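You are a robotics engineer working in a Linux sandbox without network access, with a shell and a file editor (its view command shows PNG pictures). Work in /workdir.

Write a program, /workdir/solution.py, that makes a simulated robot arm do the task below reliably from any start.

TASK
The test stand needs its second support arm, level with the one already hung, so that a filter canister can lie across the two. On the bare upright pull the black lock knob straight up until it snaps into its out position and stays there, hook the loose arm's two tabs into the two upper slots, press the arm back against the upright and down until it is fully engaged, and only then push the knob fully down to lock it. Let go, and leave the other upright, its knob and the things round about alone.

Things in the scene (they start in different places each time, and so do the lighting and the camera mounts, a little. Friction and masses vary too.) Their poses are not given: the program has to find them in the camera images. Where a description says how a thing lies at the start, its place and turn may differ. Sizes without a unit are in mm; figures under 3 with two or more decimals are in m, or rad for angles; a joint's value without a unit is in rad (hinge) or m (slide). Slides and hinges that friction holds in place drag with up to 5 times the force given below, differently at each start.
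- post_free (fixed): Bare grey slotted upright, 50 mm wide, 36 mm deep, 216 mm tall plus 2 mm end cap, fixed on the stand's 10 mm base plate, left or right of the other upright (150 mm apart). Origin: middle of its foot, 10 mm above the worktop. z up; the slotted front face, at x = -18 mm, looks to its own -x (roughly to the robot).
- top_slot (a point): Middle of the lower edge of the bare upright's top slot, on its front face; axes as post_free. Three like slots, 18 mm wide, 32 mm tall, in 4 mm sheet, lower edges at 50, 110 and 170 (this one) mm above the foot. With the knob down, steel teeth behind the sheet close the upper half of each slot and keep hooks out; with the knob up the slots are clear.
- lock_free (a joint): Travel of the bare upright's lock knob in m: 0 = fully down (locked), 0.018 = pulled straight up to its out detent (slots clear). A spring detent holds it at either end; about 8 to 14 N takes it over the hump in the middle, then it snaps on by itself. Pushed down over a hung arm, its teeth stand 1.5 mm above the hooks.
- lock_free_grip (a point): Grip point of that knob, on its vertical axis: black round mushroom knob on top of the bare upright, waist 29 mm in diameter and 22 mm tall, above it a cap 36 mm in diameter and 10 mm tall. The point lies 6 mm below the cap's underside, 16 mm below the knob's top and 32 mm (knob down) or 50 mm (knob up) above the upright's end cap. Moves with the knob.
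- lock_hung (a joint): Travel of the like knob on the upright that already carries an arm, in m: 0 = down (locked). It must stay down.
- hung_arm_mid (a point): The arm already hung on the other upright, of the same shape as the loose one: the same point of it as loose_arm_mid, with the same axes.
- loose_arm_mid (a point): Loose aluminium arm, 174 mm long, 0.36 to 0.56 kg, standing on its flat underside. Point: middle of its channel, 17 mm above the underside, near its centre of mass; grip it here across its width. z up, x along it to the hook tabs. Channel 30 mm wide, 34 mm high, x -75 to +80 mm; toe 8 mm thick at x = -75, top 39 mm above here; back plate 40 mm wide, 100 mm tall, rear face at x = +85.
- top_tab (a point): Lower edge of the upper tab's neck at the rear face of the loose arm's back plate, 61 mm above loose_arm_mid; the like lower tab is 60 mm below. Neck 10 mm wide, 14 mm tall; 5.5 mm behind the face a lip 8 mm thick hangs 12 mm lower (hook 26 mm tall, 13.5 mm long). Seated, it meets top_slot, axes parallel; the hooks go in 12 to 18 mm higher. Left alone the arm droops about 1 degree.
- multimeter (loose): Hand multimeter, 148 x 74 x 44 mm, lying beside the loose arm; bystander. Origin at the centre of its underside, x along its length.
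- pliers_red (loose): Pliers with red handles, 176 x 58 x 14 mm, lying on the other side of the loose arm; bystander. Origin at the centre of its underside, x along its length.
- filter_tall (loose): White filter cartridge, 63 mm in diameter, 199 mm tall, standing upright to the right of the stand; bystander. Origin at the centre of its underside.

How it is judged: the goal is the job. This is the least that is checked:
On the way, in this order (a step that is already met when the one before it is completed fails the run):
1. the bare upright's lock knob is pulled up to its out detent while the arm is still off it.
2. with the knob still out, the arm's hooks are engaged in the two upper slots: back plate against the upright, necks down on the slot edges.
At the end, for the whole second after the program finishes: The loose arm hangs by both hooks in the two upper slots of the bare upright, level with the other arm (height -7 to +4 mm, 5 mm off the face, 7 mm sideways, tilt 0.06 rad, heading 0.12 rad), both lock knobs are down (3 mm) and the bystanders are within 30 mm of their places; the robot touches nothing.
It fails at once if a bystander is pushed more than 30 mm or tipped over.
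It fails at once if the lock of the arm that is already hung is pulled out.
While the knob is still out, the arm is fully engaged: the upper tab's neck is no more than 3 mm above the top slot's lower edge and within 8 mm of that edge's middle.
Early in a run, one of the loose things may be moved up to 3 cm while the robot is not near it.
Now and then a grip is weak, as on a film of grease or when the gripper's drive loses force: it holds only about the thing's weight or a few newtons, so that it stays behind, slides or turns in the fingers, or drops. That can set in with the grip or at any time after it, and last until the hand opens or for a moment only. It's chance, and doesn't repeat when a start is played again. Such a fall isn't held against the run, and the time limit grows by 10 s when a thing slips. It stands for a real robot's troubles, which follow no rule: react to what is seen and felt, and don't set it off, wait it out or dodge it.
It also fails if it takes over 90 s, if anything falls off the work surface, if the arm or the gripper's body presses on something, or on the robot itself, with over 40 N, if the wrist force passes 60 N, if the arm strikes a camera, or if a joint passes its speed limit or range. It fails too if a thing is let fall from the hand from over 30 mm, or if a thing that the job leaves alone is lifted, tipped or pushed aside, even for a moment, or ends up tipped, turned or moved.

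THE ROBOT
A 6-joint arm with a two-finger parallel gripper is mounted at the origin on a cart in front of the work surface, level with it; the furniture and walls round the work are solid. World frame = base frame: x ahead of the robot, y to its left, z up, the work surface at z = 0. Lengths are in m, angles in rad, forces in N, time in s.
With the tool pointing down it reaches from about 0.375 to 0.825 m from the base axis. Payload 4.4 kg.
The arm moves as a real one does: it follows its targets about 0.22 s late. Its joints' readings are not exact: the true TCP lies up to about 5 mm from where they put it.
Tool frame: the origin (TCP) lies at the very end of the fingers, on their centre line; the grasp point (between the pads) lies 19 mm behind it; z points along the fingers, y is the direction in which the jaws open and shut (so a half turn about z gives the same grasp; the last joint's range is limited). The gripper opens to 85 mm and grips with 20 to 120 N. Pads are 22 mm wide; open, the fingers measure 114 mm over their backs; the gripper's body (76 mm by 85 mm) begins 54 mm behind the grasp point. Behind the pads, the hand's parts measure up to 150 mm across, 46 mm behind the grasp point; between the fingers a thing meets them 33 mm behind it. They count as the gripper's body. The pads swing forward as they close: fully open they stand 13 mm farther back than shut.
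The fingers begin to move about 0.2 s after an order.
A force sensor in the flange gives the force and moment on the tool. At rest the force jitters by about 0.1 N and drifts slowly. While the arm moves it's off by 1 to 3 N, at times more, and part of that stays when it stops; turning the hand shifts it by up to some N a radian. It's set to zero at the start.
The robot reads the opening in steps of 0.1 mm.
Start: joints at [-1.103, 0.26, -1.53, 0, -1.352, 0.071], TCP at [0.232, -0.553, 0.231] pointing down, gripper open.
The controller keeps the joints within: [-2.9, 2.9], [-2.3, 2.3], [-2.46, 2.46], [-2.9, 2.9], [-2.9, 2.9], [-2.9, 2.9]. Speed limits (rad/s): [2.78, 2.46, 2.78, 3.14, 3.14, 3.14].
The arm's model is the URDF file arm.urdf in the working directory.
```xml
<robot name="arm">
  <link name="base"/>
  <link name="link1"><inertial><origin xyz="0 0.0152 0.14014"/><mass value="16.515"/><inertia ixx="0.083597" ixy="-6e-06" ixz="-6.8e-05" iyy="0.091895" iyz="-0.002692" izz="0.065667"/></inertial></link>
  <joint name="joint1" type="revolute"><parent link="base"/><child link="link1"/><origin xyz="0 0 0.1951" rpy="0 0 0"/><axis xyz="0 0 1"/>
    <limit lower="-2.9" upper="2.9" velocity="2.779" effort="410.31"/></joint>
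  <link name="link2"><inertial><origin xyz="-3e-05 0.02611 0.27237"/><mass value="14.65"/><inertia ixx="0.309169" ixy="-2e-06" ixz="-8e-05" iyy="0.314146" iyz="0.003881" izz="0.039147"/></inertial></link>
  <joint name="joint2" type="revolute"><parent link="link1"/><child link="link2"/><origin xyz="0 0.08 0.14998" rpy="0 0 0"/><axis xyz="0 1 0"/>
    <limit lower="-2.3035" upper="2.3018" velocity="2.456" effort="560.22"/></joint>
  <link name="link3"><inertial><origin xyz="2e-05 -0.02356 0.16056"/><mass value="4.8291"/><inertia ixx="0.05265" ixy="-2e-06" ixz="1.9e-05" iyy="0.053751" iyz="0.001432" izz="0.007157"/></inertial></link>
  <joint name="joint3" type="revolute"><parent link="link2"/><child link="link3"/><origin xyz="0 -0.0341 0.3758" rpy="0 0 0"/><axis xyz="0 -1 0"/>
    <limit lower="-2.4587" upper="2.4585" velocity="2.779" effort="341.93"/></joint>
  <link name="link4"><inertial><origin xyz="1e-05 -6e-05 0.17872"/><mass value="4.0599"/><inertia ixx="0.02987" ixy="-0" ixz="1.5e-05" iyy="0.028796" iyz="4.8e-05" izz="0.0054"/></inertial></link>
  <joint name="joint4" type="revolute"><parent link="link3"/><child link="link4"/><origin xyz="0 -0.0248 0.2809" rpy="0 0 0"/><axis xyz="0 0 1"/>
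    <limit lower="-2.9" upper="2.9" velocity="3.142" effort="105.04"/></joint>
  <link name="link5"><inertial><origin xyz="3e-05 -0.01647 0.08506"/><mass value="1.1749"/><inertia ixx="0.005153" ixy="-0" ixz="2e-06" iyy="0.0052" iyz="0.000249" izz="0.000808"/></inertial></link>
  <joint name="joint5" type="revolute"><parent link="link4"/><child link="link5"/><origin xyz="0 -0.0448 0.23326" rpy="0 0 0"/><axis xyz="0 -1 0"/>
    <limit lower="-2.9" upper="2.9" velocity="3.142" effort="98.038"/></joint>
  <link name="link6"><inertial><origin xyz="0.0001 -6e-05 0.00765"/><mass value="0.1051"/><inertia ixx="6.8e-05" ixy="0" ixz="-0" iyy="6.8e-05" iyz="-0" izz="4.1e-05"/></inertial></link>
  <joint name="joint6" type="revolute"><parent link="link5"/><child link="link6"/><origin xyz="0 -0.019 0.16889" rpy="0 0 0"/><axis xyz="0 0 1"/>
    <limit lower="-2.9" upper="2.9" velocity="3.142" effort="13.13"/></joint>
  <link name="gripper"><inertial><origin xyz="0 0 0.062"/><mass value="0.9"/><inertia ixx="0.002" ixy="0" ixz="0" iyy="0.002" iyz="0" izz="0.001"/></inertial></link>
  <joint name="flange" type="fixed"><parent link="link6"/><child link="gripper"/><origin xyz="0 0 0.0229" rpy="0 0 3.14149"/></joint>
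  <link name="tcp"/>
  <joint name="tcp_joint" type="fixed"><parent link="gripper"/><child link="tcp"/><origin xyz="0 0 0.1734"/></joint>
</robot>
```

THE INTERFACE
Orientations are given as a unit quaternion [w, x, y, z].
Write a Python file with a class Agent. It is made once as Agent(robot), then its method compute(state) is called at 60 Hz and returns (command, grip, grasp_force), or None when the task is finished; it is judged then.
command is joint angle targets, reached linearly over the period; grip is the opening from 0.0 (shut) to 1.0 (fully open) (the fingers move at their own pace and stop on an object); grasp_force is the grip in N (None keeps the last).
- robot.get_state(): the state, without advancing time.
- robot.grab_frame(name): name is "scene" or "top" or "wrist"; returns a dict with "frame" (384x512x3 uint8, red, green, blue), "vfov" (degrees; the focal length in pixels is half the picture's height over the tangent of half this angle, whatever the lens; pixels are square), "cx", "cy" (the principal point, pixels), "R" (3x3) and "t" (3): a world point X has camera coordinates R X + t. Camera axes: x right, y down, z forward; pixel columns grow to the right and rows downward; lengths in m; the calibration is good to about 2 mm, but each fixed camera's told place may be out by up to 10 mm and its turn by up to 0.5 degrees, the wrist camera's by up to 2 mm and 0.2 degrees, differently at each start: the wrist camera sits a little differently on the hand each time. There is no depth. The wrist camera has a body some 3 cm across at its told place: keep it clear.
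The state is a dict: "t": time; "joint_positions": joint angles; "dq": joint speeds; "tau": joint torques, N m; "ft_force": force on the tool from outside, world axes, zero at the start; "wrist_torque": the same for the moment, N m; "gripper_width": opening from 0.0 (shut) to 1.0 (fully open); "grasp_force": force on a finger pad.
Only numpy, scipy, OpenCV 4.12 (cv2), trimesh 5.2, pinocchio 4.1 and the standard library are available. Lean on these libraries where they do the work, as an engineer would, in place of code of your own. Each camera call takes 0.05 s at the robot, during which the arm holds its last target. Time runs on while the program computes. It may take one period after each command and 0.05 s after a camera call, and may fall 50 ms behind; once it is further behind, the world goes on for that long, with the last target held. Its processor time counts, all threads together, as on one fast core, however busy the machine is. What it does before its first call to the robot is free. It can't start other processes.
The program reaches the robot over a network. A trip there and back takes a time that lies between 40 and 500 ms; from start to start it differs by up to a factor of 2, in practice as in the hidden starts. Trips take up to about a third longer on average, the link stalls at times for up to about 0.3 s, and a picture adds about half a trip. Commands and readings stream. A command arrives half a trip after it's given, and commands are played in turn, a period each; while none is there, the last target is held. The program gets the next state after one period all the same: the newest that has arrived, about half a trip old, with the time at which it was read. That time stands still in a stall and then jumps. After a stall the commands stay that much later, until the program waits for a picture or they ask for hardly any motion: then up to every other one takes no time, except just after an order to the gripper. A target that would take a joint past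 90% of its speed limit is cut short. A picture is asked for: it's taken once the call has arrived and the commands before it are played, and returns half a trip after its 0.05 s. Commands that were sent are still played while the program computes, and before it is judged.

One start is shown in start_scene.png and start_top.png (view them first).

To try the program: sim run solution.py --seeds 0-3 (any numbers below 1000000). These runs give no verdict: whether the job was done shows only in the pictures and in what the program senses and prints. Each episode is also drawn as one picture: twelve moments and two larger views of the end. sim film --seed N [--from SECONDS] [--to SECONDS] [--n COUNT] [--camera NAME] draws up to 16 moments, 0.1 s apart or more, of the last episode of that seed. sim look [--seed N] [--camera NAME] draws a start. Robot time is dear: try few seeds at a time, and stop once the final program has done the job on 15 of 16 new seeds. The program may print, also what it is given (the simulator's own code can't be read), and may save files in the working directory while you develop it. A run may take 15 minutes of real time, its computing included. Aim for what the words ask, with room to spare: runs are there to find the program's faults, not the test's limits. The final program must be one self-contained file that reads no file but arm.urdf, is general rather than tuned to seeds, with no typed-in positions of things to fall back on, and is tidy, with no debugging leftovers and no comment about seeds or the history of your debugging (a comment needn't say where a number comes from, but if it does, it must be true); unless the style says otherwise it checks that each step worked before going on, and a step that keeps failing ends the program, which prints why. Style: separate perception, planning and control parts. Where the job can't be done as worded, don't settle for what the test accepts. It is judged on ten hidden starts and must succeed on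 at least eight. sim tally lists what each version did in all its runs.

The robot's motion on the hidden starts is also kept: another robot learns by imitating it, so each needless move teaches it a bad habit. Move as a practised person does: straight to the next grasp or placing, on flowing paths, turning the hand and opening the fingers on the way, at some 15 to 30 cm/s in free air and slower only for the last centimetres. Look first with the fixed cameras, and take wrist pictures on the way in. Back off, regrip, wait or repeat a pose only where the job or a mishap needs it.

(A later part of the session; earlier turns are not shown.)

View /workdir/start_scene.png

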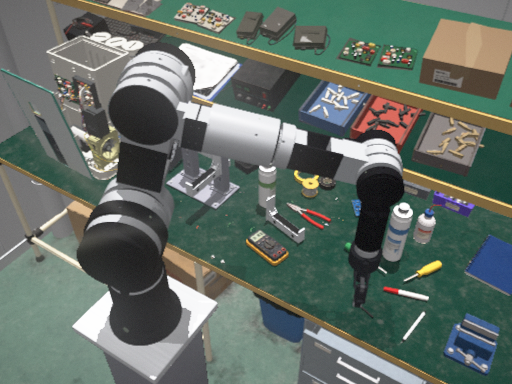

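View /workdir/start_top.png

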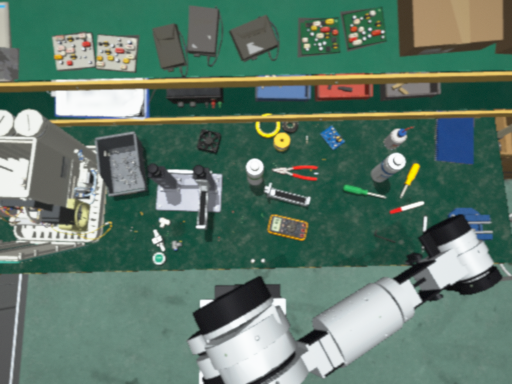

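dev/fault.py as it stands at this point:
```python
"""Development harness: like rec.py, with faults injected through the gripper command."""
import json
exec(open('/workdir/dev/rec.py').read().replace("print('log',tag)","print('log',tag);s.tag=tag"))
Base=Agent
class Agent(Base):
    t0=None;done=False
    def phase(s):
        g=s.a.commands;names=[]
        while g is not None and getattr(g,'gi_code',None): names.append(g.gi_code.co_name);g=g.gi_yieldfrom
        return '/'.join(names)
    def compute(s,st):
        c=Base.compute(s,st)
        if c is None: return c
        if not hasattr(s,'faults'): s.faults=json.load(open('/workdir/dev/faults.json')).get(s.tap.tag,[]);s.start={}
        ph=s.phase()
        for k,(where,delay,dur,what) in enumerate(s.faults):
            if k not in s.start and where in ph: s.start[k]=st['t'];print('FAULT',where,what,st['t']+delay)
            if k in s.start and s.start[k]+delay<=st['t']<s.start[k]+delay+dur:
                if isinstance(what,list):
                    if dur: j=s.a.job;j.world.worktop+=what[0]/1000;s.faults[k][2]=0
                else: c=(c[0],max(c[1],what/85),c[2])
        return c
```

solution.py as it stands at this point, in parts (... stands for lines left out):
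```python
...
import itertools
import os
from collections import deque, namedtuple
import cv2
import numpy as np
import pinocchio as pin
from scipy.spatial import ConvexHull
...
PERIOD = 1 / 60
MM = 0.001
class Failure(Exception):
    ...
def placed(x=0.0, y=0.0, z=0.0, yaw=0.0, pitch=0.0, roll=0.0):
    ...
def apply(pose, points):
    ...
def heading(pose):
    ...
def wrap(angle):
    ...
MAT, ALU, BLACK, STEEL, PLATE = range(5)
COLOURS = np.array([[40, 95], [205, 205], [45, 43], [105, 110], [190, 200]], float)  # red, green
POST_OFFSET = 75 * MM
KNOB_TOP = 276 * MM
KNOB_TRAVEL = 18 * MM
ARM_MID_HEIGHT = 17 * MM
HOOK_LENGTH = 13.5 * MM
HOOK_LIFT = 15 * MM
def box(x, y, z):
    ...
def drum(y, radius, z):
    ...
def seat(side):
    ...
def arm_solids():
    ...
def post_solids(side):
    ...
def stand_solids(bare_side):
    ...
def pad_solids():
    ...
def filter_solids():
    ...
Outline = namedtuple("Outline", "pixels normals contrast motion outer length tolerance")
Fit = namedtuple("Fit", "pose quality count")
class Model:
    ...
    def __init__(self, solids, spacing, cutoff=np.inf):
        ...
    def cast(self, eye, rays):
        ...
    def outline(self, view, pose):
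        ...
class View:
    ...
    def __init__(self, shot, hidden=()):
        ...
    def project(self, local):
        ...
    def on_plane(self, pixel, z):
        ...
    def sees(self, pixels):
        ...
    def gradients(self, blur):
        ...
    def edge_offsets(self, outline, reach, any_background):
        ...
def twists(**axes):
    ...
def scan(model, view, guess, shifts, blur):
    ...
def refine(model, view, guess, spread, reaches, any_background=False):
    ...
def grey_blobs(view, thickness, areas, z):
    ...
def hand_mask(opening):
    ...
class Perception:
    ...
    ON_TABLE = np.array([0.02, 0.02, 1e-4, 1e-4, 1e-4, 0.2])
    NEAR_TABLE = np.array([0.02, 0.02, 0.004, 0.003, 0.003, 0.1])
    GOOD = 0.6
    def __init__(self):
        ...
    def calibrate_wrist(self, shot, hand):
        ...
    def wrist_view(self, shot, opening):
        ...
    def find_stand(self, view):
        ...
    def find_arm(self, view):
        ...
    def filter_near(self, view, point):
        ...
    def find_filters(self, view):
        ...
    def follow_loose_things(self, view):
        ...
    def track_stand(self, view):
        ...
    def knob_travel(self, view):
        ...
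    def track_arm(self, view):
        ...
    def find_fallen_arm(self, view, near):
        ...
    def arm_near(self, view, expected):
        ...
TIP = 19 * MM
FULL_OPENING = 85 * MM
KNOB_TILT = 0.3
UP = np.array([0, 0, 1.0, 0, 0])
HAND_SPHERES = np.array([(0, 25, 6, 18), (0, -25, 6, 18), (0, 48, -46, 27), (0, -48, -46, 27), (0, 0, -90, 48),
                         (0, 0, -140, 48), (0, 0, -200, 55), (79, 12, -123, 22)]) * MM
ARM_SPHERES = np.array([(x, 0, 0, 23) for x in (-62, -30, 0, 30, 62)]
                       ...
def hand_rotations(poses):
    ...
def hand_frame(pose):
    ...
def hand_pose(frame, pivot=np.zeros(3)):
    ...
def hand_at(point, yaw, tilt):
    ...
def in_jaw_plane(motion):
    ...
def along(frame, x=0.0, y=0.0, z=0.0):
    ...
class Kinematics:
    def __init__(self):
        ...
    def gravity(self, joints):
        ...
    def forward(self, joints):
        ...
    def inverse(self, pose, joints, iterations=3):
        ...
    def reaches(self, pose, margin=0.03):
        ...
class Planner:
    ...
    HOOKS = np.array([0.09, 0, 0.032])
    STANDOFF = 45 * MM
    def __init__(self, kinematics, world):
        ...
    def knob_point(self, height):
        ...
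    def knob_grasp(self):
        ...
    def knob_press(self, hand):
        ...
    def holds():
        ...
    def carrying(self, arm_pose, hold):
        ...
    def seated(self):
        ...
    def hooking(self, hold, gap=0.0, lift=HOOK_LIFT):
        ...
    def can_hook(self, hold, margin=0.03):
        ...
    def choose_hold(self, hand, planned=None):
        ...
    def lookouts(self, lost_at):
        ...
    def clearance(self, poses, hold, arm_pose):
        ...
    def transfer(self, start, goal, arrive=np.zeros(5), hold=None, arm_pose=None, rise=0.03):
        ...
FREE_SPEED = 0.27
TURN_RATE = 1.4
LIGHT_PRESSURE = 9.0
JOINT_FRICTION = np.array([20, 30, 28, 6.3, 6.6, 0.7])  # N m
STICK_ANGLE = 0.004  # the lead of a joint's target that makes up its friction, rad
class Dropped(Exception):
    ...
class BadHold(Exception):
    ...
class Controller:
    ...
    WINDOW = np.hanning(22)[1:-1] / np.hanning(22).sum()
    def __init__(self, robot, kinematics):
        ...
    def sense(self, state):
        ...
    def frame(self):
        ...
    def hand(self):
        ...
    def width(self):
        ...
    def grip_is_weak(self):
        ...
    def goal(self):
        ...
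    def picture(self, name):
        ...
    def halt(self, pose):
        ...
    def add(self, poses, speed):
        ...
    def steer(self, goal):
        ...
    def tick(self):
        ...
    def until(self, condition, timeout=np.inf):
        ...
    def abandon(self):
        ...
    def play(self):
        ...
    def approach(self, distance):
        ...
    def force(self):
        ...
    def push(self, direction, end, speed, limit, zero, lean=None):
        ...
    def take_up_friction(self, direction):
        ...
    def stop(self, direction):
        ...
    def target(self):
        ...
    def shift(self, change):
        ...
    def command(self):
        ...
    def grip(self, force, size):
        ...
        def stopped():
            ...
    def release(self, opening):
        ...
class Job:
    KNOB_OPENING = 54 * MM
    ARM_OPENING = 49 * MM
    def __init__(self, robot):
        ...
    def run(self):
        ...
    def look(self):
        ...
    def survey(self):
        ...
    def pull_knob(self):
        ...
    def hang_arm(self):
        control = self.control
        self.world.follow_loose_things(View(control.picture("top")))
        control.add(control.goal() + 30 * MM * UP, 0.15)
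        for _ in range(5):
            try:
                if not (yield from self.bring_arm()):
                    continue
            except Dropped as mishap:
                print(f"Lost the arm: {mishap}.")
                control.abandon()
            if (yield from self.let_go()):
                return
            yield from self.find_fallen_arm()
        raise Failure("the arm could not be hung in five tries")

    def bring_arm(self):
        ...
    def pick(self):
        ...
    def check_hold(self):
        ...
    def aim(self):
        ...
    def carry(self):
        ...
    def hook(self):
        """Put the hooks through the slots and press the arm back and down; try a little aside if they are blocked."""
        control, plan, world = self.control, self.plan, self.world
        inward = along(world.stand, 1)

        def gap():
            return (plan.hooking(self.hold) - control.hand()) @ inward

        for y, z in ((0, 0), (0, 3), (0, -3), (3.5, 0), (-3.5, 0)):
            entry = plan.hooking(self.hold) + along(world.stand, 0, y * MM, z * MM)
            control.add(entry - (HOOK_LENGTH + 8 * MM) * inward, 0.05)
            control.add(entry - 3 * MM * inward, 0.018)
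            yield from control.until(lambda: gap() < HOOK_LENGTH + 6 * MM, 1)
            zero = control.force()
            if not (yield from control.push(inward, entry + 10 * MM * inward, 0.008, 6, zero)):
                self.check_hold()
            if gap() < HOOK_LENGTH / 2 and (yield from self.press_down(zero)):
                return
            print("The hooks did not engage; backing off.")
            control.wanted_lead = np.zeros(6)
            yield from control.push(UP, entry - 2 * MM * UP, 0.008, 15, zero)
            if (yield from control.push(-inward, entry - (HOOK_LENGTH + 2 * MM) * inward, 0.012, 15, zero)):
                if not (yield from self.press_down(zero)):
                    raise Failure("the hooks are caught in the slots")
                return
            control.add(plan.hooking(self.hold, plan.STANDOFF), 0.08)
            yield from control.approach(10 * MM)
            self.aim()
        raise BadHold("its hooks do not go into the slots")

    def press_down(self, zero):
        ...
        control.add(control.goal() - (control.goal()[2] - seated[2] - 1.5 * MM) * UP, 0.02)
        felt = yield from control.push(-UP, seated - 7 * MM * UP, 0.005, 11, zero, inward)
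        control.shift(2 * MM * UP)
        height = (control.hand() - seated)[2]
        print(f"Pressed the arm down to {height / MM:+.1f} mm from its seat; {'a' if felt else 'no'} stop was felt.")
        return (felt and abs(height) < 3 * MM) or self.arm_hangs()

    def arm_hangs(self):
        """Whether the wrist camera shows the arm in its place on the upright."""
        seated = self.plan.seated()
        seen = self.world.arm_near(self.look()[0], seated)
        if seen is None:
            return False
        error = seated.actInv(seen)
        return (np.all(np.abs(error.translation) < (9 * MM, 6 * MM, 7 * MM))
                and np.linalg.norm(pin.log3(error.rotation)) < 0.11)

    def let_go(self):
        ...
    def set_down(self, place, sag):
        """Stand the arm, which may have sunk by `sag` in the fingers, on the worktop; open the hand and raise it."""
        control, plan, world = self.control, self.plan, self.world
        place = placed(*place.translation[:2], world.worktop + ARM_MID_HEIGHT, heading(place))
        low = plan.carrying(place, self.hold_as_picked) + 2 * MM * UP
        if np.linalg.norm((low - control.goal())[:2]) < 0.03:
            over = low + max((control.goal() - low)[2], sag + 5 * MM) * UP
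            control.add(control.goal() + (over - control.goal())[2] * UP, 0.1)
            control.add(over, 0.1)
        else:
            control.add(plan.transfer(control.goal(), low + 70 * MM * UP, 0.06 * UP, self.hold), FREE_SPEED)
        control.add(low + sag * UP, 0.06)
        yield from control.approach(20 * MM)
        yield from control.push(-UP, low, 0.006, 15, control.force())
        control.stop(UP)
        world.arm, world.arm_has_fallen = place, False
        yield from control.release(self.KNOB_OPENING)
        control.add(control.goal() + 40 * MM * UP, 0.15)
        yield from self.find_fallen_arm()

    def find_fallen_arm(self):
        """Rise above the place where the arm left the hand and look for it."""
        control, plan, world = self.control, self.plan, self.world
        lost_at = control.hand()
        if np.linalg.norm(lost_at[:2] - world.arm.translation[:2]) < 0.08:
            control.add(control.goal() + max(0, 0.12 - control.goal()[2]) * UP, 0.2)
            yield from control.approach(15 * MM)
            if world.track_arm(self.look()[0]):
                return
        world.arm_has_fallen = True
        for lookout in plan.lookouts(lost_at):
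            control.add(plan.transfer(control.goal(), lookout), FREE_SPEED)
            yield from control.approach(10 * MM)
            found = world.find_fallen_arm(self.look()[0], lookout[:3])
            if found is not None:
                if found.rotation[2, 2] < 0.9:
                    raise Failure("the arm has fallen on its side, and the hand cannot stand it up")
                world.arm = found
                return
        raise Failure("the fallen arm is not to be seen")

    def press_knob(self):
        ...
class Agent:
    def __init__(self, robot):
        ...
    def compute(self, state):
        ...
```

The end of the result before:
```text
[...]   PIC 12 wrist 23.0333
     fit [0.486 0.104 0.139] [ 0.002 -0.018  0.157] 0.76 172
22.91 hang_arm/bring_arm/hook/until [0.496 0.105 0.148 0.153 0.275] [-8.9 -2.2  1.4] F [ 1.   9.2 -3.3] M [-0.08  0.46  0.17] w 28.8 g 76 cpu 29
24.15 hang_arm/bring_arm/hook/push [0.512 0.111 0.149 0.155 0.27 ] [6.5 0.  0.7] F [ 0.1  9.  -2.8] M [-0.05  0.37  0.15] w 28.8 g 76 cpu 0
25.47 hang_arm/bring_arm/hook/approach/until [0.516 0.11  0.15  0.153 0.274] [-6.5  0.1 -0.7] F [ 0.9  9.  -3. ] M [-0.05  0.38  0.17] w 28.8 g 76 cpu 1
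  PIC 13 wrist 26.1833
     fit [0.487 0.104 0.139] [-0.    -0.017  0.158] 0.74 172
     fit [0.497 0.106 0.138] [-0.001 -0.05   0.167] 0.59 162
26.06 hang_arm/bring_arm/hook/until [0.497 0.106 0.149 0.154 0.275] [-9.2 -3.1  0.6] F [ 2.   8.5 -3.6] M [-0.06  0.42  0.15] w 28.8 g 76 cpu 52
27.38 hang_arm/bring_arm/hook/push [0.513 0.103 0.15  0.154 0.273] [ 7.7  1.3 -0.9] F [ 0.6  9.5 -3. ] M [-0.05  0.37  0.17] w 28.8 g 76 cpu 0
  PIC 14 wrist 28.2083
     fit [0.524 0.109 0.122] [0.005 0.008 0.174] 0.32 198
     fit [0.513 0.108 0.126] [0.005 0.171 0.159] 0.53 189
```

```bash
cd /workdir && python dev/show.py f61d8 27.2 30 4 | cut -c1-200 | tail -28;  python dev/show.py f61d8 21 22.4 6 | cut -c1-200 | grep '^2[12]\.'; python dev/show.py 64d7d 13.4 23 12 | cut -c1-200 | sed -n 20,110p
```

```text
19.90 hang_arm/bring_arm/hook/until [0.496 0.105 0.15  0.153 0.269] [-9.  -1.6 -0.1] F [ 1.   9.  -3.5] M [-0.07  0.4   0.15] w 28.8 g 74 cpu 28
21.11 hang_arm/bring_arm/hook/push [0.513 0.106 0.146 0.155 0.271] [5.8 1.5 0.6] F [ 0.6  8.7 -3.3] M [-0.06  0.39  0.16] w 28.8 g 74 cpu 0
22.29 hang_arm/bring_arm/hook/approach/until [0.517 0.106 0.148 0.152 0.275] [-4.8  0.4 -1.3] F [ 1.3  8.9 -2.8] M [-0.07  0.39  0.16] w 28.8 g 76 cpu 0
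  PIC 12 wrist 23.0333
     fit [0.486 0.104 0.139] [ 0.002 -0.018  0.157] 0.76 172
22.91 hang_arm/bring_arm/hook/until [0.496 0.105 0.148 0.153 0.275] [-8.9 -2.2  1.4] F [ 1.   9.2 -3.3] M [-0.08  0.46  0.17] w 28.8 g 76 cpu 29
24.15 hang_arm/bring_arm/hook/push [0.512 0.111 0.149 0.155 0.27 ] [6.5 0.  0.7] F [ 0.1  9.  -2.8] M [-0.05  0.37  0.15] w 28.8 g 76 cpu 0
25.47 hang_arm/bring_arm/hook/approach/until [0.516 0.11  0.15  0.153 0.274] [-6.5  0.1 -0.7] F [ 0.9  9.  -3. ] M [-0.05  0.38  0.17] w 28.8 g 76 cpu 1
  PIC 13 wrist 26.1833
     fit [0.487 0.104 0.139] [-0.    -0.017  0.158] 0.74 172
     fit [0.497 0.106 0.138] [-0.001 -0.05   0.167] 0.59 162
26.06 hang_arm/bring_arm/hook/until [0.497 0.106 0.149 0.154 0.275] [-9.2 -3.1  0.6] F [ 2.   8.5 -3.6] M [-0.06  0.42  0.15] w 28.8 g 76 cpu 52
27.23 hang_arm/bring_arm/hook/until [0.508 0.102 0.149 0.154 0.268] [9.6 1.7 1. ] F [ 0.6  8.9 -3.6] M [-0.06  0.37  0.16] w 28.8 g 76 cpu 0
27.28 hang_arm/bring_arm/hook/until [0.51  0.103 0.149 0.154 0.27 ] [9.  1.6 0.2] F [ 0.2  8.8 -3.5] M [-0.06  0.39  0.17] w 28.8 g 76 cpu 1
27.36 hang_arm/bring_arm/hook/until [0.513 0.103 0.15  0.154 0.273] [ 7.8  1.3 -0.7] F [ 0.4  9.  -3.2] M [-0.05  0.36  0.16] w 28.8 g 76 cpu 0
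27.38 hang_arm/bring_arm/hook/push [0.513 0.103 0.15  0.154 0.273] [ 7.7  1.3 -0.9] F [ 0.6  9.5 -3. ] M [-0.05  0.37  0.17] w 28.8 g 76 cpu 0
27.42 hang_arm/bring_arm/hook/push [0.514 0.103 0.15  0.154 0.273] [ 7.5  1.2 -0.9] F [ 0.7  9.3 -3. ] M [-0.04  0.36  0.16] w 28.8 g 76 cpu 0
27.48 hang_arm/bring_arm/hook/push [0.515 0.104 0.15  0.154 0.273] [ 7.5  1.2 -0.7] F [ 0.5  8.9 -3.3] M [-0.05  0.37  0.14] w 28.8 g 76 cpu 0
27.55 hang_arm/bring_arm/hook/push [0.516 0.104 0.15  0.154 0.272] [ 7.5  1.2 -0.2] F [ 0.5  8.7 -3.2] M [-0.05  0.38  0.16] w 28.8 g 76 cpu 1
27.62 hang_arm/bring_arm/hook/push [0.518 0.104 0.149 0.154 0.271] [7.6 1.2 0.3] F [ 0.6  8.9 -3. ] M [-0.06  0.38  0.15] w 28.8 g 76 cpu 0
27.68 hang_arm/bring_arm/hook/push [0.519 0.104 0.149 0.154 0.271] [7.8 1.3 0.4] F [ 0.4  8.6 -2.7] M [-0.05  0.38  0.16] w 28.8 g 76 cpu 0
27.75 hang_arm/bring_arm/hook/push [0.52  0.104 0.149 0.154 0.271] [7.7 1.3 0.4] F [ 0.3  9.2 -2.8] M [-0.05  0.37  0.16] w 28.8 g 76 cpu 1
27.82 hang_arm/bring_arm/hook/push [0.52  0.104 0.149 0.154 0.27 ] [-0.1 -0.1  0.7] F [-25.7   4.7  -2.1] M [-0.77  4.51  0.08] w 28.8 g 76 cpu 1
27.88 hang_arm/bring_arm/hook/push [0.521 0.105 0.148 0.153 0.269] [-0.5 -0.1  1.5] F [-32.1   4.4   2.9] M [-0.73  4.97  0.17] w 28.8 g 77 cpu 1
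27.95 hang_arm/bring_arm/hook/push [0.521 0.105 0.147 0.153 0.267] [-1.1 -0.2  2.3] F [-38.5   3.8   3.1] M [-0.79  5.71  0.22] w 28.8 g 77 cpu 1
  PIC 14 wrist 28.2083
     fit [0.524 0.109 0.122] [0.005 0.008 0.174] 0.32 198
     fit [0.513 0.108 0.126] [0.005 0.171 0.159] 0.53 189
21.00 hang_arm/bring_arm/hook/until [0.51  0.106 0.145 0.156 0.27 ] [6.3 1.1 1.2] F [ 0.9  9.3 -3.2] M [-0.06  0.37  0.17] w 28.8 g 74 cpu 1
21.09 hang_arm/bring_arm/hook/until [0.512 0.106 0.146 0.155 0.271] [5.9 1.5 0.8] F [ 0.7  8.5 -3.2] M [-0.07  0.38  0.15] w 28.8 g 74 cpu 0
21.11 hang_arm/bring_arm/hook/push [0.513 0.106 0.146 0.155 0.271] [5.8 1.5 0.6] F [ 0.6  8.7 -3.3] M [-0.06  0.39  0.16] w 28.8 g 74 cpu 0
21.19 hang_arm/bring_arm/hook/push [0.515 0.106 0.147 0.155 0.273] [ 5.3  1.5 -0.3] F [ 1.1  8.9 -3.6] M [-0.07  0.39  0.15] w 28.8 g 74 cpu 0
21.30 hang_arm/bring_arm/hook/push [0.517 0.107 0.148 0.155 0.274] [ 4.6  1.4 -1.1] F [ 0.7  9.3 -3.1] M [-0.05  0.39  0.17] w 28.8 g 74 cpu 0
21.39 hang_arm/bring_arm/hook/push [0.519 0.107 0.148 0.155 0.274] [ 4.8  1.1 -0.9] F [ 0.2  9.1 -2.9] M [-0.05  0.38  0.17] w 28.8 g 74 cpu 1
21.49 hang_arm/bring_arm/hook/push [0.52  0.108 0.147 0.154 0.272] [-0.3  0.1 -0.2] F [-14.1   6.9  -0.1] M [-0.34  2.27  0.14] w 28.8 g 75 cpu 0
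21.58 hang_arm/bring_arm/hook/push [0.521 0.108 0.146 0.154 0.271] [-1.6 -0.1  0.6] F [ 1.   8.9 -2.9] M [-0.09  0.47  0.17] w 28.8 g 74 cpu 0
21.69 hang_arm/bring_arm/hook/push [0.522 0.108 0.146 0.154 0.271] [-3.4 -0.3  0.6] F [-0.1  9.  -3. ] M [-0.07  0.42  0.15] w 28.8 g 74 cpu 1
21.79 hang_arm/bring_arm/hook/push [0.522 0.108 0.146 0.154 0.271] [-4.5 -0.5  0.6] F [ 0.5  9.2 -3.2] M [-0.05  0.4   0.16] w 28.8 g 74 cpu 1
21.89 hang_arm/bring_arm/hook/push [0.523 0.108 0.147 0.154 0.273] [-6.  -0.8 -0.5] F [-0.4  8.6 -7.5] M [-0.17  1.1   0.16] w 28.8 g 74 cpu 1
21.99 hang_arm/bring_arm/hook/push [0.522 0.108 0.148 0.154 0.274] [-6.1 -0.6 -1. ] F [  2.    9.2 -11.7] M [-0.15  1.36  0.17] w 28.8 g 75 cpu 0
22.09 hang_arm/bring_arm/hook/push [0.519 0.107 0.147 0.154 0.274] [-4.9 -0.  -0.7] F [ 1.3  9.3 -2.5] M [-0.02  0.16  0.16] w 28.8 g 76 cpu 0
22.18 hang_arm/bring_arm/hook/push [0.518 0.107 0.148 0.153 0.274] [-4.7  0.2 -1. ] F [ 1.   9.3 -3. ] M [-0.05  0.37  0.16] w 28.8 g 76 cpu 0
22.29 hang_arm/bring_arm/hook/approach/until [0.517 0.106 0.148 0.152 0.275] [-4.8  0.4 -1.3] F [ 1.3  8.9 -2.8] M [-0.07  0.39  0.16] w 28.8 g 76 cpu 0
22.39 hang_arm/bring_arm/hook/approach/until [0.515 0.106 0.148 0.151 0.275] [-5.3  0.6 -0.9] F [ 1.3  9.2 -2.8] M [-0.05  0.37  0.17] w 28.8 g 76 cpu 0
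22.91 hang_arm/bring_arm/hook/until [0.496 0.105 0.148 0.153 0.275] [-8.9 -2.2  1.4] F [ 1.   9.2 -3.3] M [-0.08  0.46  0.17] w 28.8 g 76 cpu 29
7.03 pull_knob/play/until [ 0.602  0.048  0.279 -0.114  0.302] [ 0.  -0.4 -5.5] F [-5.2  2.9 -0.2] M [0.08 0.3  0.08] w 54.0 g 0 cpu 0
7.23 pull_knob/grip/until [ 0.601  0.048  0.273 -0.115  0.298] [ 0.5 -0.4  1.9] F [-4.6  2.4  0.4] M [0.08 0.29 0.07] w 54.0 g 0 cpu 0
7.70 pull_knob/push [ 0.601  0.048  0.273 -0.115  0.298] [ 0.5 -0.1  5.4] F [-1.8 -6.9 11.2] M [-1.71 -0.68 -0.44] w 34.9 g 25 cpu 0
9.40 pull_knob/release/until [ 0.601  0.048  0.291 -0.116  0.296] [ 0.6  0.2 -0. ] F [-2.9  8.   3. ] M [ 1.09 -0.21  0.44] w 34.9 g 25 cpu 0
  PIC 4 wrist 9.8417
  PIC 5 top 9.9583
     fit [ 0.444 -0.181  0.017] [ 0.    -0.    -0.551] 0.77 370
9.72 hang_arm/bring_arm/pick/approach/until [ 0.601  0.048  0.291 -0.117  0.296] [ 0.6  0.2 -0.7] F [-4.8  2.  -0.5] M [0.05 0.3  0.06] w 43.2 g 0 cpu 149
  PIC 6 wrist 12.2333
     fit [ 0.441 -0.177  0.017] [ 0.001 -0.    -0.55 ] 0.96 279
11.87 hang_arm/bring_arm/pick/approach/until [ 0.463 -0.132  0.171 -0.466  0.286] [-14.6 -51.6 -89.3] F [-3.4  3.   0.7] M [0.17 0.19 0.05] w 54.0 g 0 cpu 57
13.07 hang_arm/bring_arm/pick/grip/until [ 0.445 -0.181  0.032 -0.552  0.264] [ 2.3  0.3 -6.8] F [-2.4  1.5  0.1] M [0.15 0.21 0.03] w 49.0 g 0 cpu 1
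  PIC 7 wrist 13.6583
     fit [ 0.443 -0.179  0.017] [-0.002 -0.006 -0.547] 0.84 146
13.53 hang_arm/bring_arm/carry/until [ 0.447 -0.182  0.025 -0.552  0.269] [0.6 0.6 0.5] F [-1.7  1.8 -4.1] M [0.23 0.29 0.04] w 28.8 g 74 cpu 47
13.68 hang_arm/bring_arm/carry/until [ 0.447 -0.182  0.026 -0.552  0.27 ] [ 0.2  0.6 -0.2] F [-2.6  1.9 -4.8] M [0.26 0.4  0.04] w 28.8 g 74 cpu 0
13.88 hang_arm/bring_arm/carry/until [ 0.447 -0.181  0.026 -0.55   0.27 ] [-0.1  0.  11.6] F [-2.5  2.  -4.6] M [0.26 0.41 0.03] w 28.8 g 74 cpu 0
14.08 hang_arm/bring_arm/carry/until [ 0.447 -0.182  0.03  -0.548  0.271] [-0.2  3.1 37.4] F [-2.2  2.1 -1.3] M [0.14 0.22 0.04] w 33.1 g 0 cpu 0
  PIC 8 wrist 14.3417
     fit [ 0.442 -0.178  0.034] [-0.005 -0.02  -0.543] 0.56 181
     fit [ 0.443 -0.178  0.018] [-0.002  0.007 -0.548] 0.83 211
14.22 hang_arm/bring_arm/set_down/push [ 0.444 -0.181  0.042 -0.548  0.264] [ 1.7 22.6 44.8] F [-3.8  2.2 -0.6] M [0.17 0.22 0.03] w 33.1 g 0 cpu 59
14.41 hang_arm/bring_arm/set_down/push [ 0.446 -0.173  0.072 -0.526  0.274] [-2.  29.6 22.6] F [-2.   2.6  0. ] M [0.14 0.22 0.03] w 33.1 g 0 cpu 0
14.62 hang_arm/bring_arm/set_down/push [ 0.449 -0.154  0.093 -0.488  0.279] [-4.6 12.4 31.8] F [-2.7  2.  -1.5] M [0.11 0.21 0.03] w 33.1 g 0 cpu 0
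14.77 hang_arm/let_go/release/until [ 0.444 -0.139  0.106 -0.463  0.27 ] [  2.4 -29.8  20.5] F [-2.3  3.3 -0.2] M [0.19 0.19 0.07] w 21.0 g 0 cpu 0
14.82 hang_arm/let_go/release/until [ 0.442 -0.139  0.111 -0.464  0.268] [  4.5 -35.1  10.4] F [-2.9  3.2 -0.2] M [0.18 0.27 0.05] w 13.6 g 0 cpu 0
15.02 hang_arm/let_go/release/until [ 0.449 -0.163  0.128 -0.506  0.282] [ -1.4 -17.4 -17.8] F [-1.8  1.3  1.1] M [0.08 0.16 0.04] w 0.0 g 0 cpu 0
15.21 hang_arm/let_go/release/until [ 0.445 -0.177  0.111 -0.54   0.26 ] [ 2.6 -3.1 -0.8] F [-2.3  1.7 -1.1] M [0.13 0.24 0.01] w 27.0 g 0 cpu 0
15.32 hang_arm/find_fallen_arm/approach/until [ 0.444 -0.178  0.105 -0.545  0.254] [ 3.8 -2.3  5.1] F [-2.1  1.8 -0.2] M [0.15 0.19 0.03] w 43.0 g 0 cpu 0
15.41 hang_arm/find_fallen_arm/approach/until [ 0.445 -0.178  0.106 -0.546  0.257] [ 2.6 -2.1  6. ] F [-2.8  2.  -0.3] M [0.13 0.21 0.03] w 53.8 g 0 cpu 0
15.61 hang_arm/find_fallen_arm/approach/until [ 0.447 -0.179  0.11  -0.546  0.267] [ 0.2 -1.3 24.2] F [-3.   1.9 -0.7] M [0.13 0.23 0.03] w 54.0 g 0 cpu 0
15.82 hang_arm/find_fallen_arm/approach/until [ 0.445 -0.18   0.119 -0.547  0.265] [ 2.3 -0.4 31.5] F [-2.8  2.5 -1.7] M [0.16 0.26 0.05] w 54.0 g 0 cpu 1
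  PIC 9 wrist 16.0917
     fit [ 0.442 -0.178  0.017] [ 0.001 -0.    -0.547] 0.97 302
  PIC 10 wrist 16.2167
     fit [ 0.442 -0.177  0.017] [ 0.    -0.    -0.546] 0.97 311
15.97 hang_arm/bring_arm/pick/approach/until [ 0.448 -0.182  0.139 -0.545  0.274] [-0.7  1.6 11.4] F [-3.   0.8  0. ] M [0.11 0.2  0.02] w 54.0 g 0 cpu 116
16.25 hang_arm/bring_arm/pick/approach/until [ 0.449 -0.181  0.153 -0.546  0.277] [-1.8  0.9 -2. ] F [-2.7  2.4 -0.7] M [0.16 0.23 0.04] w 54.0 g 0 cpu 1
16.47 hang_arm/bring_arm/pick/approach/until [ 0.447 -0.18   0.152 -0.546  0.271] [ 0.3 -0.4 -8.1] F [-2.1  1.9 -0.1] M [0.14 0.21 0.04] w 53.4 g 0 cpu 0
16.67 hang_arm/bring_arm/pick/approach/until [ 0.448 -0.18   0.149 -0.546  0.269] [  0.4  -1.  -45.6] F [-3.   2.6  0.4] M [0.16 0.26 0.04] w 49.0 g 0 cpu 0
16.87 hang_arm/bring_arm/pick/approach/until [ 0.455 -0.181  0.125 -0.548  0.28 ] [ -7.   -0.3 -47.1] F [-2.2  1.7 -0.3] M [0.14 0.19 0.05] w 49.0 g 0 cpu 0
17.06 hang_arm/bring_arm/pick/approach/until [ 0.451 -0.18   0.091 -0.548  0.267] [ -2.6  -0.9 -35.9] F [-2.3  2.4 -0.8] M [0.15 0.22 0.03] w 49.0 g 0 cpu 0
17.26 hang_arm/bring_arm/pick/approach/until [ 0.452 -0.181  0.068 -0.548  0.271] [ -3.9  -0.4 -36.1] F [-2.3  1.7  0.5] M [0.14 0.21 0.05] w 49.0 g 0 cpu 0
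17.46 hang_arm/bring_arm/pick/approach/until [ 0.452 -0.181  0.045 -0.549  0.272] [ -4.1   0.1 -19.2] F [-2.3  1.5 -1. ] M [0.14 0.2  0.03] w 49.0 g 0 cpu 0
17.57 hang_arm/bring_arm/pick/grip/until [ 0.449 -0.181  0.033 -0.547  0.267] [-1.1 -0.2 -7.1] F [-2.5  2.3 -0.7] M [0.14 0.2  0.03] w 49.0 g 0 cpu 0
17.66 hang_arm/bring_arm/pick/grip/until [ 0.447 -0.181  0.027 -0.547  0.263] [ 1.3 -0.6 -0.9] F [-2.5  1.8 -0.9] M [0.15 0.23 0.03] w 49.0 g 0 cpu 1
17.87 hang_arm/bring_arm/pick/grip/until [ 0.448 -0.181  0.026 -0.546  0.268] [ 0.3 -0.2  0.2] F [-2.5  2.2 -0.9] M [0.15 0.21 0.03] w 43.2 g 0 cpu 0
  PIC 11 wrist 18.1667
     fit [ 0.444 -0.178  0.016] [-0.001 -0.011 -0.543] 0.82 156
18.05 hang_arm/bring_arm/carry/until [ 0.448 -0.181  0.026 -0.546  0.27 ] [-0.5  0.1 -0.1] F [-6.4  4.6 16.6] M [0.39 0.15 0.04] w 28.8 g 76 cpu 38
18.18 hang_arm/bring_arm/carry/until [ 0.449 -0.181  0.026 -0.546  0.27 ] [-0.5  0.1 -0.1] F [-6.4  4.4 16.6] M [0.39 0.16 0.06] w 28.8 g 76 cpu 0
18.38 hang_arm/bring_arm/carry/until [ 0.448 -0.181  0.026 -0.546  0.27 ] [-0.5  0.1 11.6] F [-6.5  4.7 16.6] M [0.39 0.15 0.05] w 28.8 g 76 cpu 0
18.59 hang_arm/bring_arm/carry/until [ 0.447 -0.182  0.03  -0.543  0.268] [ 0.7  3.1 37.8] F [-2.7  1.7 -6.4] M [0.27 0.45 0.03] w 28.8 g 74 cpu 0
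  PIC 12 wrist 18.8583
     fit [ 0.439 -0.178  0.043] [-0.007 -0.007 -0.54 ] 0.82 157
18.74 hang_arm/bring_arm/carry/approach/until [ 0.444 -0.181  0.045 -0.544  0.263] [ 2.  26.6 43.9] F [-2.7  1.9 -6.3] M [0.27 0.41 0.02] w 28.8 g 74 cpu 22
18.90 hang_arm/bring_arm/carry/approach/until [ 0.445 -0.176  0.071 -0.529  0.271] [-0.5 33.5 23.2] F [-4.   1.5 -4.4] M [0.21 0.47 0.01] w 28.8 g 74 cpu 0
19.11 hang_arm/bring_arm/carry/approach/until [ 0.449 -0.154  0.094 -0.484  0.28 ] [-7.2 63.8 16.3] F [-1.   0.4 -4.5] M [0.11 0.37 0.02] w 28.8 g 74 cpu 0
19.31 hang_arm/bring_arm/carry/approach/until [ 0.443 -0.111  0.104 -0.4    0.271] [-3.1 72.6 18.2] F [-3.3  0.7 -5.1] M [0.19 0.45 0.02] w 28.8 g 74 cpu 1
19.50 hang_arm/bring_arm/carry/approach/until [ 0.443 -0.062  0.119 -0.312  0.276] [-0.9 76.  14.2] F [-4.7  1.9 -6.1] M [0.16 0.47 0.05] w 28.8 g 74 cpu 0
19.70 hang_arm/bring_arm/carry/approach/until [ 0.442 -0.009  0.129 -0.219  0.273] [ 7.4 60.2 11.4] F [-2.6  2.2 -4.6] M [0.15 0.41 0.06] w 28.8 g 74 cpu 1
  PIC 13 wrist 19.9667
     fit [0.436 0.033 0.124] [ 0.006 -0.004 -0.144] 0.81 157
19.84 hang_arm/bring_arm/hook/until [ 0.44   0.022  0.132 -0.162  0.266] [17.5 39.9 10.9] F [-4.8  3.5 -5.7] M [0.15 0.57 0.07] w 28.8 g 74 cpu 26
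20.03 hang_arm/bring_arm/hook/until [ 0.449  0.051  0.141 -0.125  0.273] [11.1 12.7  2. ] F [-3.7  2.5 -4.5] M [0.17 0.46 0.08] w 28.8 g 74 cpu 0
20.23 hang_arm/bring_arm/hook/until [ 0.457  0.06   0.141 -0.118  0.267] [11.   3.7  2.1] F [-3.9  3.  -4.9] M [0.12 0.48 0.07] w 28.8 g 74 cpu 0
20.43 hang_arm/bring_arm/hook/until [ 0.463  0.063  0.142 -0.117  0.265] [14.8  0.1  1.6] F [-4.9  2.2 -4.8] M [0.1  0.49 0.07] w 28.8 g 74 cpu 0
20.62 hang_arm/bring_arm/hook/until [ 0.472  0.064  0.143 -0.112  0.266] [14.4 -2.4 -0.3] F [-5.3  1.6 -5.3] M [0.09 0.58 0.06] w 28.8 g 74 cpu 0
20.82 hang_arm/bring_arm/hook/until [ 0.482  0.062  0.143 -0.113  0.268] [ 7.8 -0.4  0.3] F [-4.   2.6 -4.5] M [0.09 0.47 0.08] w 28.8 g 74 cpu 0
21.03 hang_arm/bring_arm/hook/push [ 0.488  0.061  0.143 -0.114  0.268] [5.6 0.1 0.7] F [-4.8  2.3 -5.1] M [0.11 0.5  0.08] w 28.8 g 74 cpu 1
21.23 hang_arm/bring_arm/hook/push [ 0.492  0.061  0.144 -0.114  0.271] [ 4.8 -0.4 -0.8] F [-4.7  1.7 -4.4] M [0.08 0.49 0.07] w 28.8 g 74 cpu 1
21.43 hang_arm/bring_arm/hook/push [ 0.496  0.061  0.144 -0.115  0.27 ] [ 4.9 -0.5 -0.4] F [-4.6  2.1 -4.4] M [0.09 0.49 0.06] w 28.8 g 74 cpu 0
21.63 hang_arm/bring_arm/hook/push [ 0.499  0.06   0.143 -0.115  0.269] [ 4.8 -0.5  0.3] F [-4.6  2.4 -5.3] M [0.09 0.49 0.08] w 28.8 g 74 cpu 0
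21.82 hang_arm/bring_arm/hook/push [ 0.502  0.06   0.143 -0.115  0.27 ] [ 3.2 -0.3 -0. ] F [-4.1  2.  -4.5] M [0.1  0.48 0.07] w 28.8 g 74 cpu 0
22.02 hang_arm/bring_arm/hook/push [ 0.505  0.059  0.143 -0.115  0.269] [ 2.4 -0.2  0.1] F [-4.3  2.3 -4.8] M [0.09 0.48 0.07] w 28.8 g 74 cpu 0
22.02 hang_arm/bring_arm/hook [ 0.505  0.059  0.143 -0.115  0.269] [ 2.7 -0.3  0.1] F [-4.3  2.3 -4.8] M [0.09 0.48 0.07] w 28.8 g 74 cpu 0
22.17 hang_arm/bring_arm/hook/push [ 0.506  0.059  0.143 -0.115  0.27 ] [ 1.6 -0.2  0. ] F [-4.4  2.  -5.1] M [0.1  0.49 0.07] w 28.8 g 74 cpu 1
22.23 hang_arm/bring_arm/hook/push [ 0.506  0.059  0.143 -0.115  0.27 ] [ 1.7 -0.2 -0.1] F [-4.5  2.6 -5.1] M [0.08 0.5  0.08] w 28.8 g 74 cpu 1
22.43 hang_arm/bring_arm/hook/push [ 0.507  0.059  0.143 -0.115  0.27 ] [ 2.5 -0.3 -0.1] F [-6.9  2.5 -3.8] M [0.19 0.97 0.04] w 28.8 g 74 cpu 0
22.47 hang_arm/bring_arm/hook/press_down/push [ 0.507  0.059  0.143 -0.115  0.269] [ 0.  -0.5 -0.4] F [-13.4   3.   -3. ] M [ 0.19  1.95 -0.01] w 28.8 g 75 cpu 3
22.62 hang_arm/bring_arm/hook/press_down/push [ 0.507  0.059  0.142 -0.115  0.267] [-3.4 -2.9 -3.6] F [-25.5   5.1  -0.1] M [0.52 3.78 0.05] w 28.8 g 75 cpu 1
22.82 hang_arm/bring_arm/hook/press_down/push [ 0.507  0.059  0.142 -0.116  0.266] [-3.6 -2.8 -6.8] F [-18.    4.8  -2.1] M [0.44 2.57 0.14] w 28.8 g 75 cpu 0
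23.06 hang_arm/bring_arm/hook/press_down [ 0.507  0.059  0.141 -0.12   0.267] [ -4.   -2.8 -11.8] F [-24.9   5.3  -0.5] M [0.6  3.64 0.42] w 28.8 g 75 cpu 0
23.13 hang_arm/bring_arm/hook/press_down/push [ 0.507  0.059  0.14  -0.121  0.268] [ -3.9  -2.9 -11. ] F [-20.7   4.1  -1. ] M [0.41 2.99 0.29] w 28.8 g 75 cpu 2
24.19 hang_arm/let_go/release/until [ 0.507  0.059  0.128 -0.121  0.269] [-4.2 -2.6 -1.6] F [-21.   4.   7.] M [0.3  2.32 0.27] w 28.8 g 76 cpu 1
24.60 hang_arm/let_go/until [ 0.507  0.059  0.127 -0.121  0.269] [-3.8 -2.2 -0.7] F [-4.5  2.3 -0.4] M [0.08 0.3  0.07] w 42.1 g 0 cpu 28
  PIC 14 wrist 25.4
     fit [0.501 0.06  0.116] [ 0.003 -0.026 -0.112] 0.89 248
25.23 press_knob/approach/until [ 0.503  0.057  0.152 -0.116  0.261] [10.5  1.9 77.3] F [-4.   2.1 -0.4] M [0.07 0.26 0.06] w 54.0 g 0 cpu 27
26.53 press_knob/push [ 0.595  0.049  0.327 -0.115  0.269] [  2.   -0.4 -14.6] F [-4.2  1.8 -0.8] M [0.05 0.28 0.07] w 0.0 g 0 cpu 0
27.77 press_knob/approach/until [ 0.597  0.049  0.299 -0.115  0.27 ] [-0.  -0.3  0. ] F [-7.2  1.5 11.2] M [-0.03  0.34  0.03] w -0.0 g 6 cpu 0
```

```bash
cd /workdir && cat > dev/patch2.py <<'E'
s=open('solution.py').read()
def rep(a,b):
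    global s
    assert s.count(a)==1,(s.count(a),a)
    s=s.replace(a,b)
rep("((0, 0), (0, 3), (0, -3), (3.5, 0), (-3.5, 0))","((0, 0), (0, -4.5), (0, 4.5), (5, 0), (-5, 0))")
rep("""            if gap() < HOOK_LENGTH / 2 and (yield from self.press_down(zero)):
                return
            print("The hooks did not engage; backing off.")
            control.wanted_lead = np.zeros(6)
            yield from control.push(UP, entry - 2 * MM * UP, 0.008, 15, zero)
            if (yield from control.push(-inward, entry - (HOOK_LENGTH + 2 * MM) * inward, 0.012, 15, zero)):
                if not (yield from self.press_down(zero)):
                    raise Failure("the hooks are caught in the slots")
                return
            control.add(""","""            if gap() < 0.6 * HOOK_LENGTH:
                if (yield from self.press_down(zero)) or not (yield from self.unhook(entry, zero)):
                    return
            print("The hooks did not engage; backing off.")
            control.shift(-2 * MM * inward)
            control.add(""")
rep("""    def arm_hangs(self):
""","""    def unhook(self, entry, zero):
        \"\"\"Draw the hooks up and out of the slots; False if they hold on, which means that they are engaged.\"\"\"
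        control, outward = self.control, along(self.world.stand, -1)
        control.wanted_lead = np.zeros(6)
        control.shift(1.5 * MM * outward)
        yield from control.push(UP, entry - 2 * MM * UP, 0.008, 15, zero)
        return not (yield from control.push(outward, control.hand() + 6 * MM * outward, 0.008, 15, zero))

    def arm_hangs(self):
""")
s=s.replace("self.find_fallen_arm()","self.find_arm_again()")
rep("    def find_fallen_arm(self):","    def find_arm_again(self):")
open('solution.py','w').write(s)
s=open('dev/fault.py').read()
rep("""                if isinstance(what,list):""","""                j=s.a.job
                if what=='turn':
                    s.faults[k][2]=0;old=j.plan.choose_hold
                    def choose(*a):
                        h,t=old(*a)
                        return (h,j.world.arm*S.placed(yaw=0.3)) if j.first_place is None else (h,t)
                    j.plan.choose_hold=choose
                elif what=='bad':
                    s.faults[k][2]=0
                    def once(): del j.check_hold;return False
                    j.check_hold=once
                elif isinstance(what,list):""")
open('dev/fault.py','w').write(s)
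E
python dev/patch2.py; cat > dev/faults.json <<'E'
{"27082":[["pull_knob",1,1,"turn"]],
 "802b9":[["carry/approach",0.1,0.4,"bad"]],
 "f61d8":[["carry/approach",0.0,0.1,[6]]],
 "56d72":[["hook",0.2,0.4,40]]}
E
sim run dev/fault.py --seeds 0,1,2,4
```

```text
seed 0: ran (56.66 s, 0.69 s of it while the program computed)
  peaks (forces smoothed over 0.04 s; joint_speed as a share of its limit): {'wrist_N': 56.95, 'joint_speed': 0.41}
  printed:
    log 56d72
    The knob is seen 15 mm out.
    FAULT hook 40 13.2417
    Lost the arm: it has left the fingers.
    The arm does not hang on the upright.
    The hooks did not engage; backing off.
    The hooks did not engage; backing off.
    The hooks did not engage; backing off.
    The hooks did not engage; backing off.
    The hooks did not engage; backing off.
    The arm has slid 1 mm and turned 0.03 rad in the fingers.
    Setting the arm down to grip it again: its hooks do not go into the slots.
    Pressed the arm down to -0.8 mm from its seat; a stop was felt.
    Pushed the knob to -0.3 mm from fully down; a stop was felt.
    Done: the arm is hung and locked.
seed 1: ran (30.57 s, 1.93 s of it while the program computed)
  peaks (forces smoothed over 0.04 s; joint_speed as a share of its limit): {'wrist_N': 33.85, 'joint_speed': 0.38}
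  printed:
    log f61d8
    The knob is seen 16 mm out.
    FAULT carry/approach [6] 12.3417
    The hooks did not engage; backing off.
    Pressed the arm down to -6.5 mm from its seat; a stop was felt.
    The arm does not hang on the upright.
    Stopped: the fallen arm is not to be seen.
seed 2: ran (32.53 s, 0.77 s of it while the program computed)
  peaks (forces smoothed over 0.04 s; joint_speed as a share of its limit): {'wrist_N': 27.1, 'joint_speed': 0.28}
  printed:
    log 27082
    FAULT pull_knob turn 1.0
    The knob is seen 16 mm out.
    The last joint cannot turn far enough; setting the arm down turned.
    Pressed the arm down to +0.8 mm from its seat; a stop was felt.
    Pushed the knob to -0.2 mm from fully down; a stop was felt.
    Done: the arm is hung and locked.
seed 4: ran (45.97 s, 0.2 s of it while the program computed)
  peaks (forces smoothed over 0.04 s; joint_speed as a share of its limit): {'wrist_N': 36.42, 'joint_speed': 0.31}
  printed:
    log 802b9
    The knob is seen 16 mm out.
    FAULT carry/approach bad 13.45
    Setting the arm down to grip it again: it has slipped too far to be hooked in.
    The hooks did not engage; backing off.
    The hooks did not engage; backing off.
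    Pressed the arm down to +4.2 mm from its seat; a stop was felt.
    Pushed the knob to +0.3 mm from fully down; a stop was felt.
    Done: the arm is hung and locked.
seed 0 drawn, picture: /workdir/pics/film_51_0.png
seed 1 drawn, picture: /workdir/pics/film_51_1.png
seed 2 drawn, picture: /workdir/pics/film_51_2.png
seed 4 drawn, picture: /workdir/pics/film_51_4.png
4 run
```

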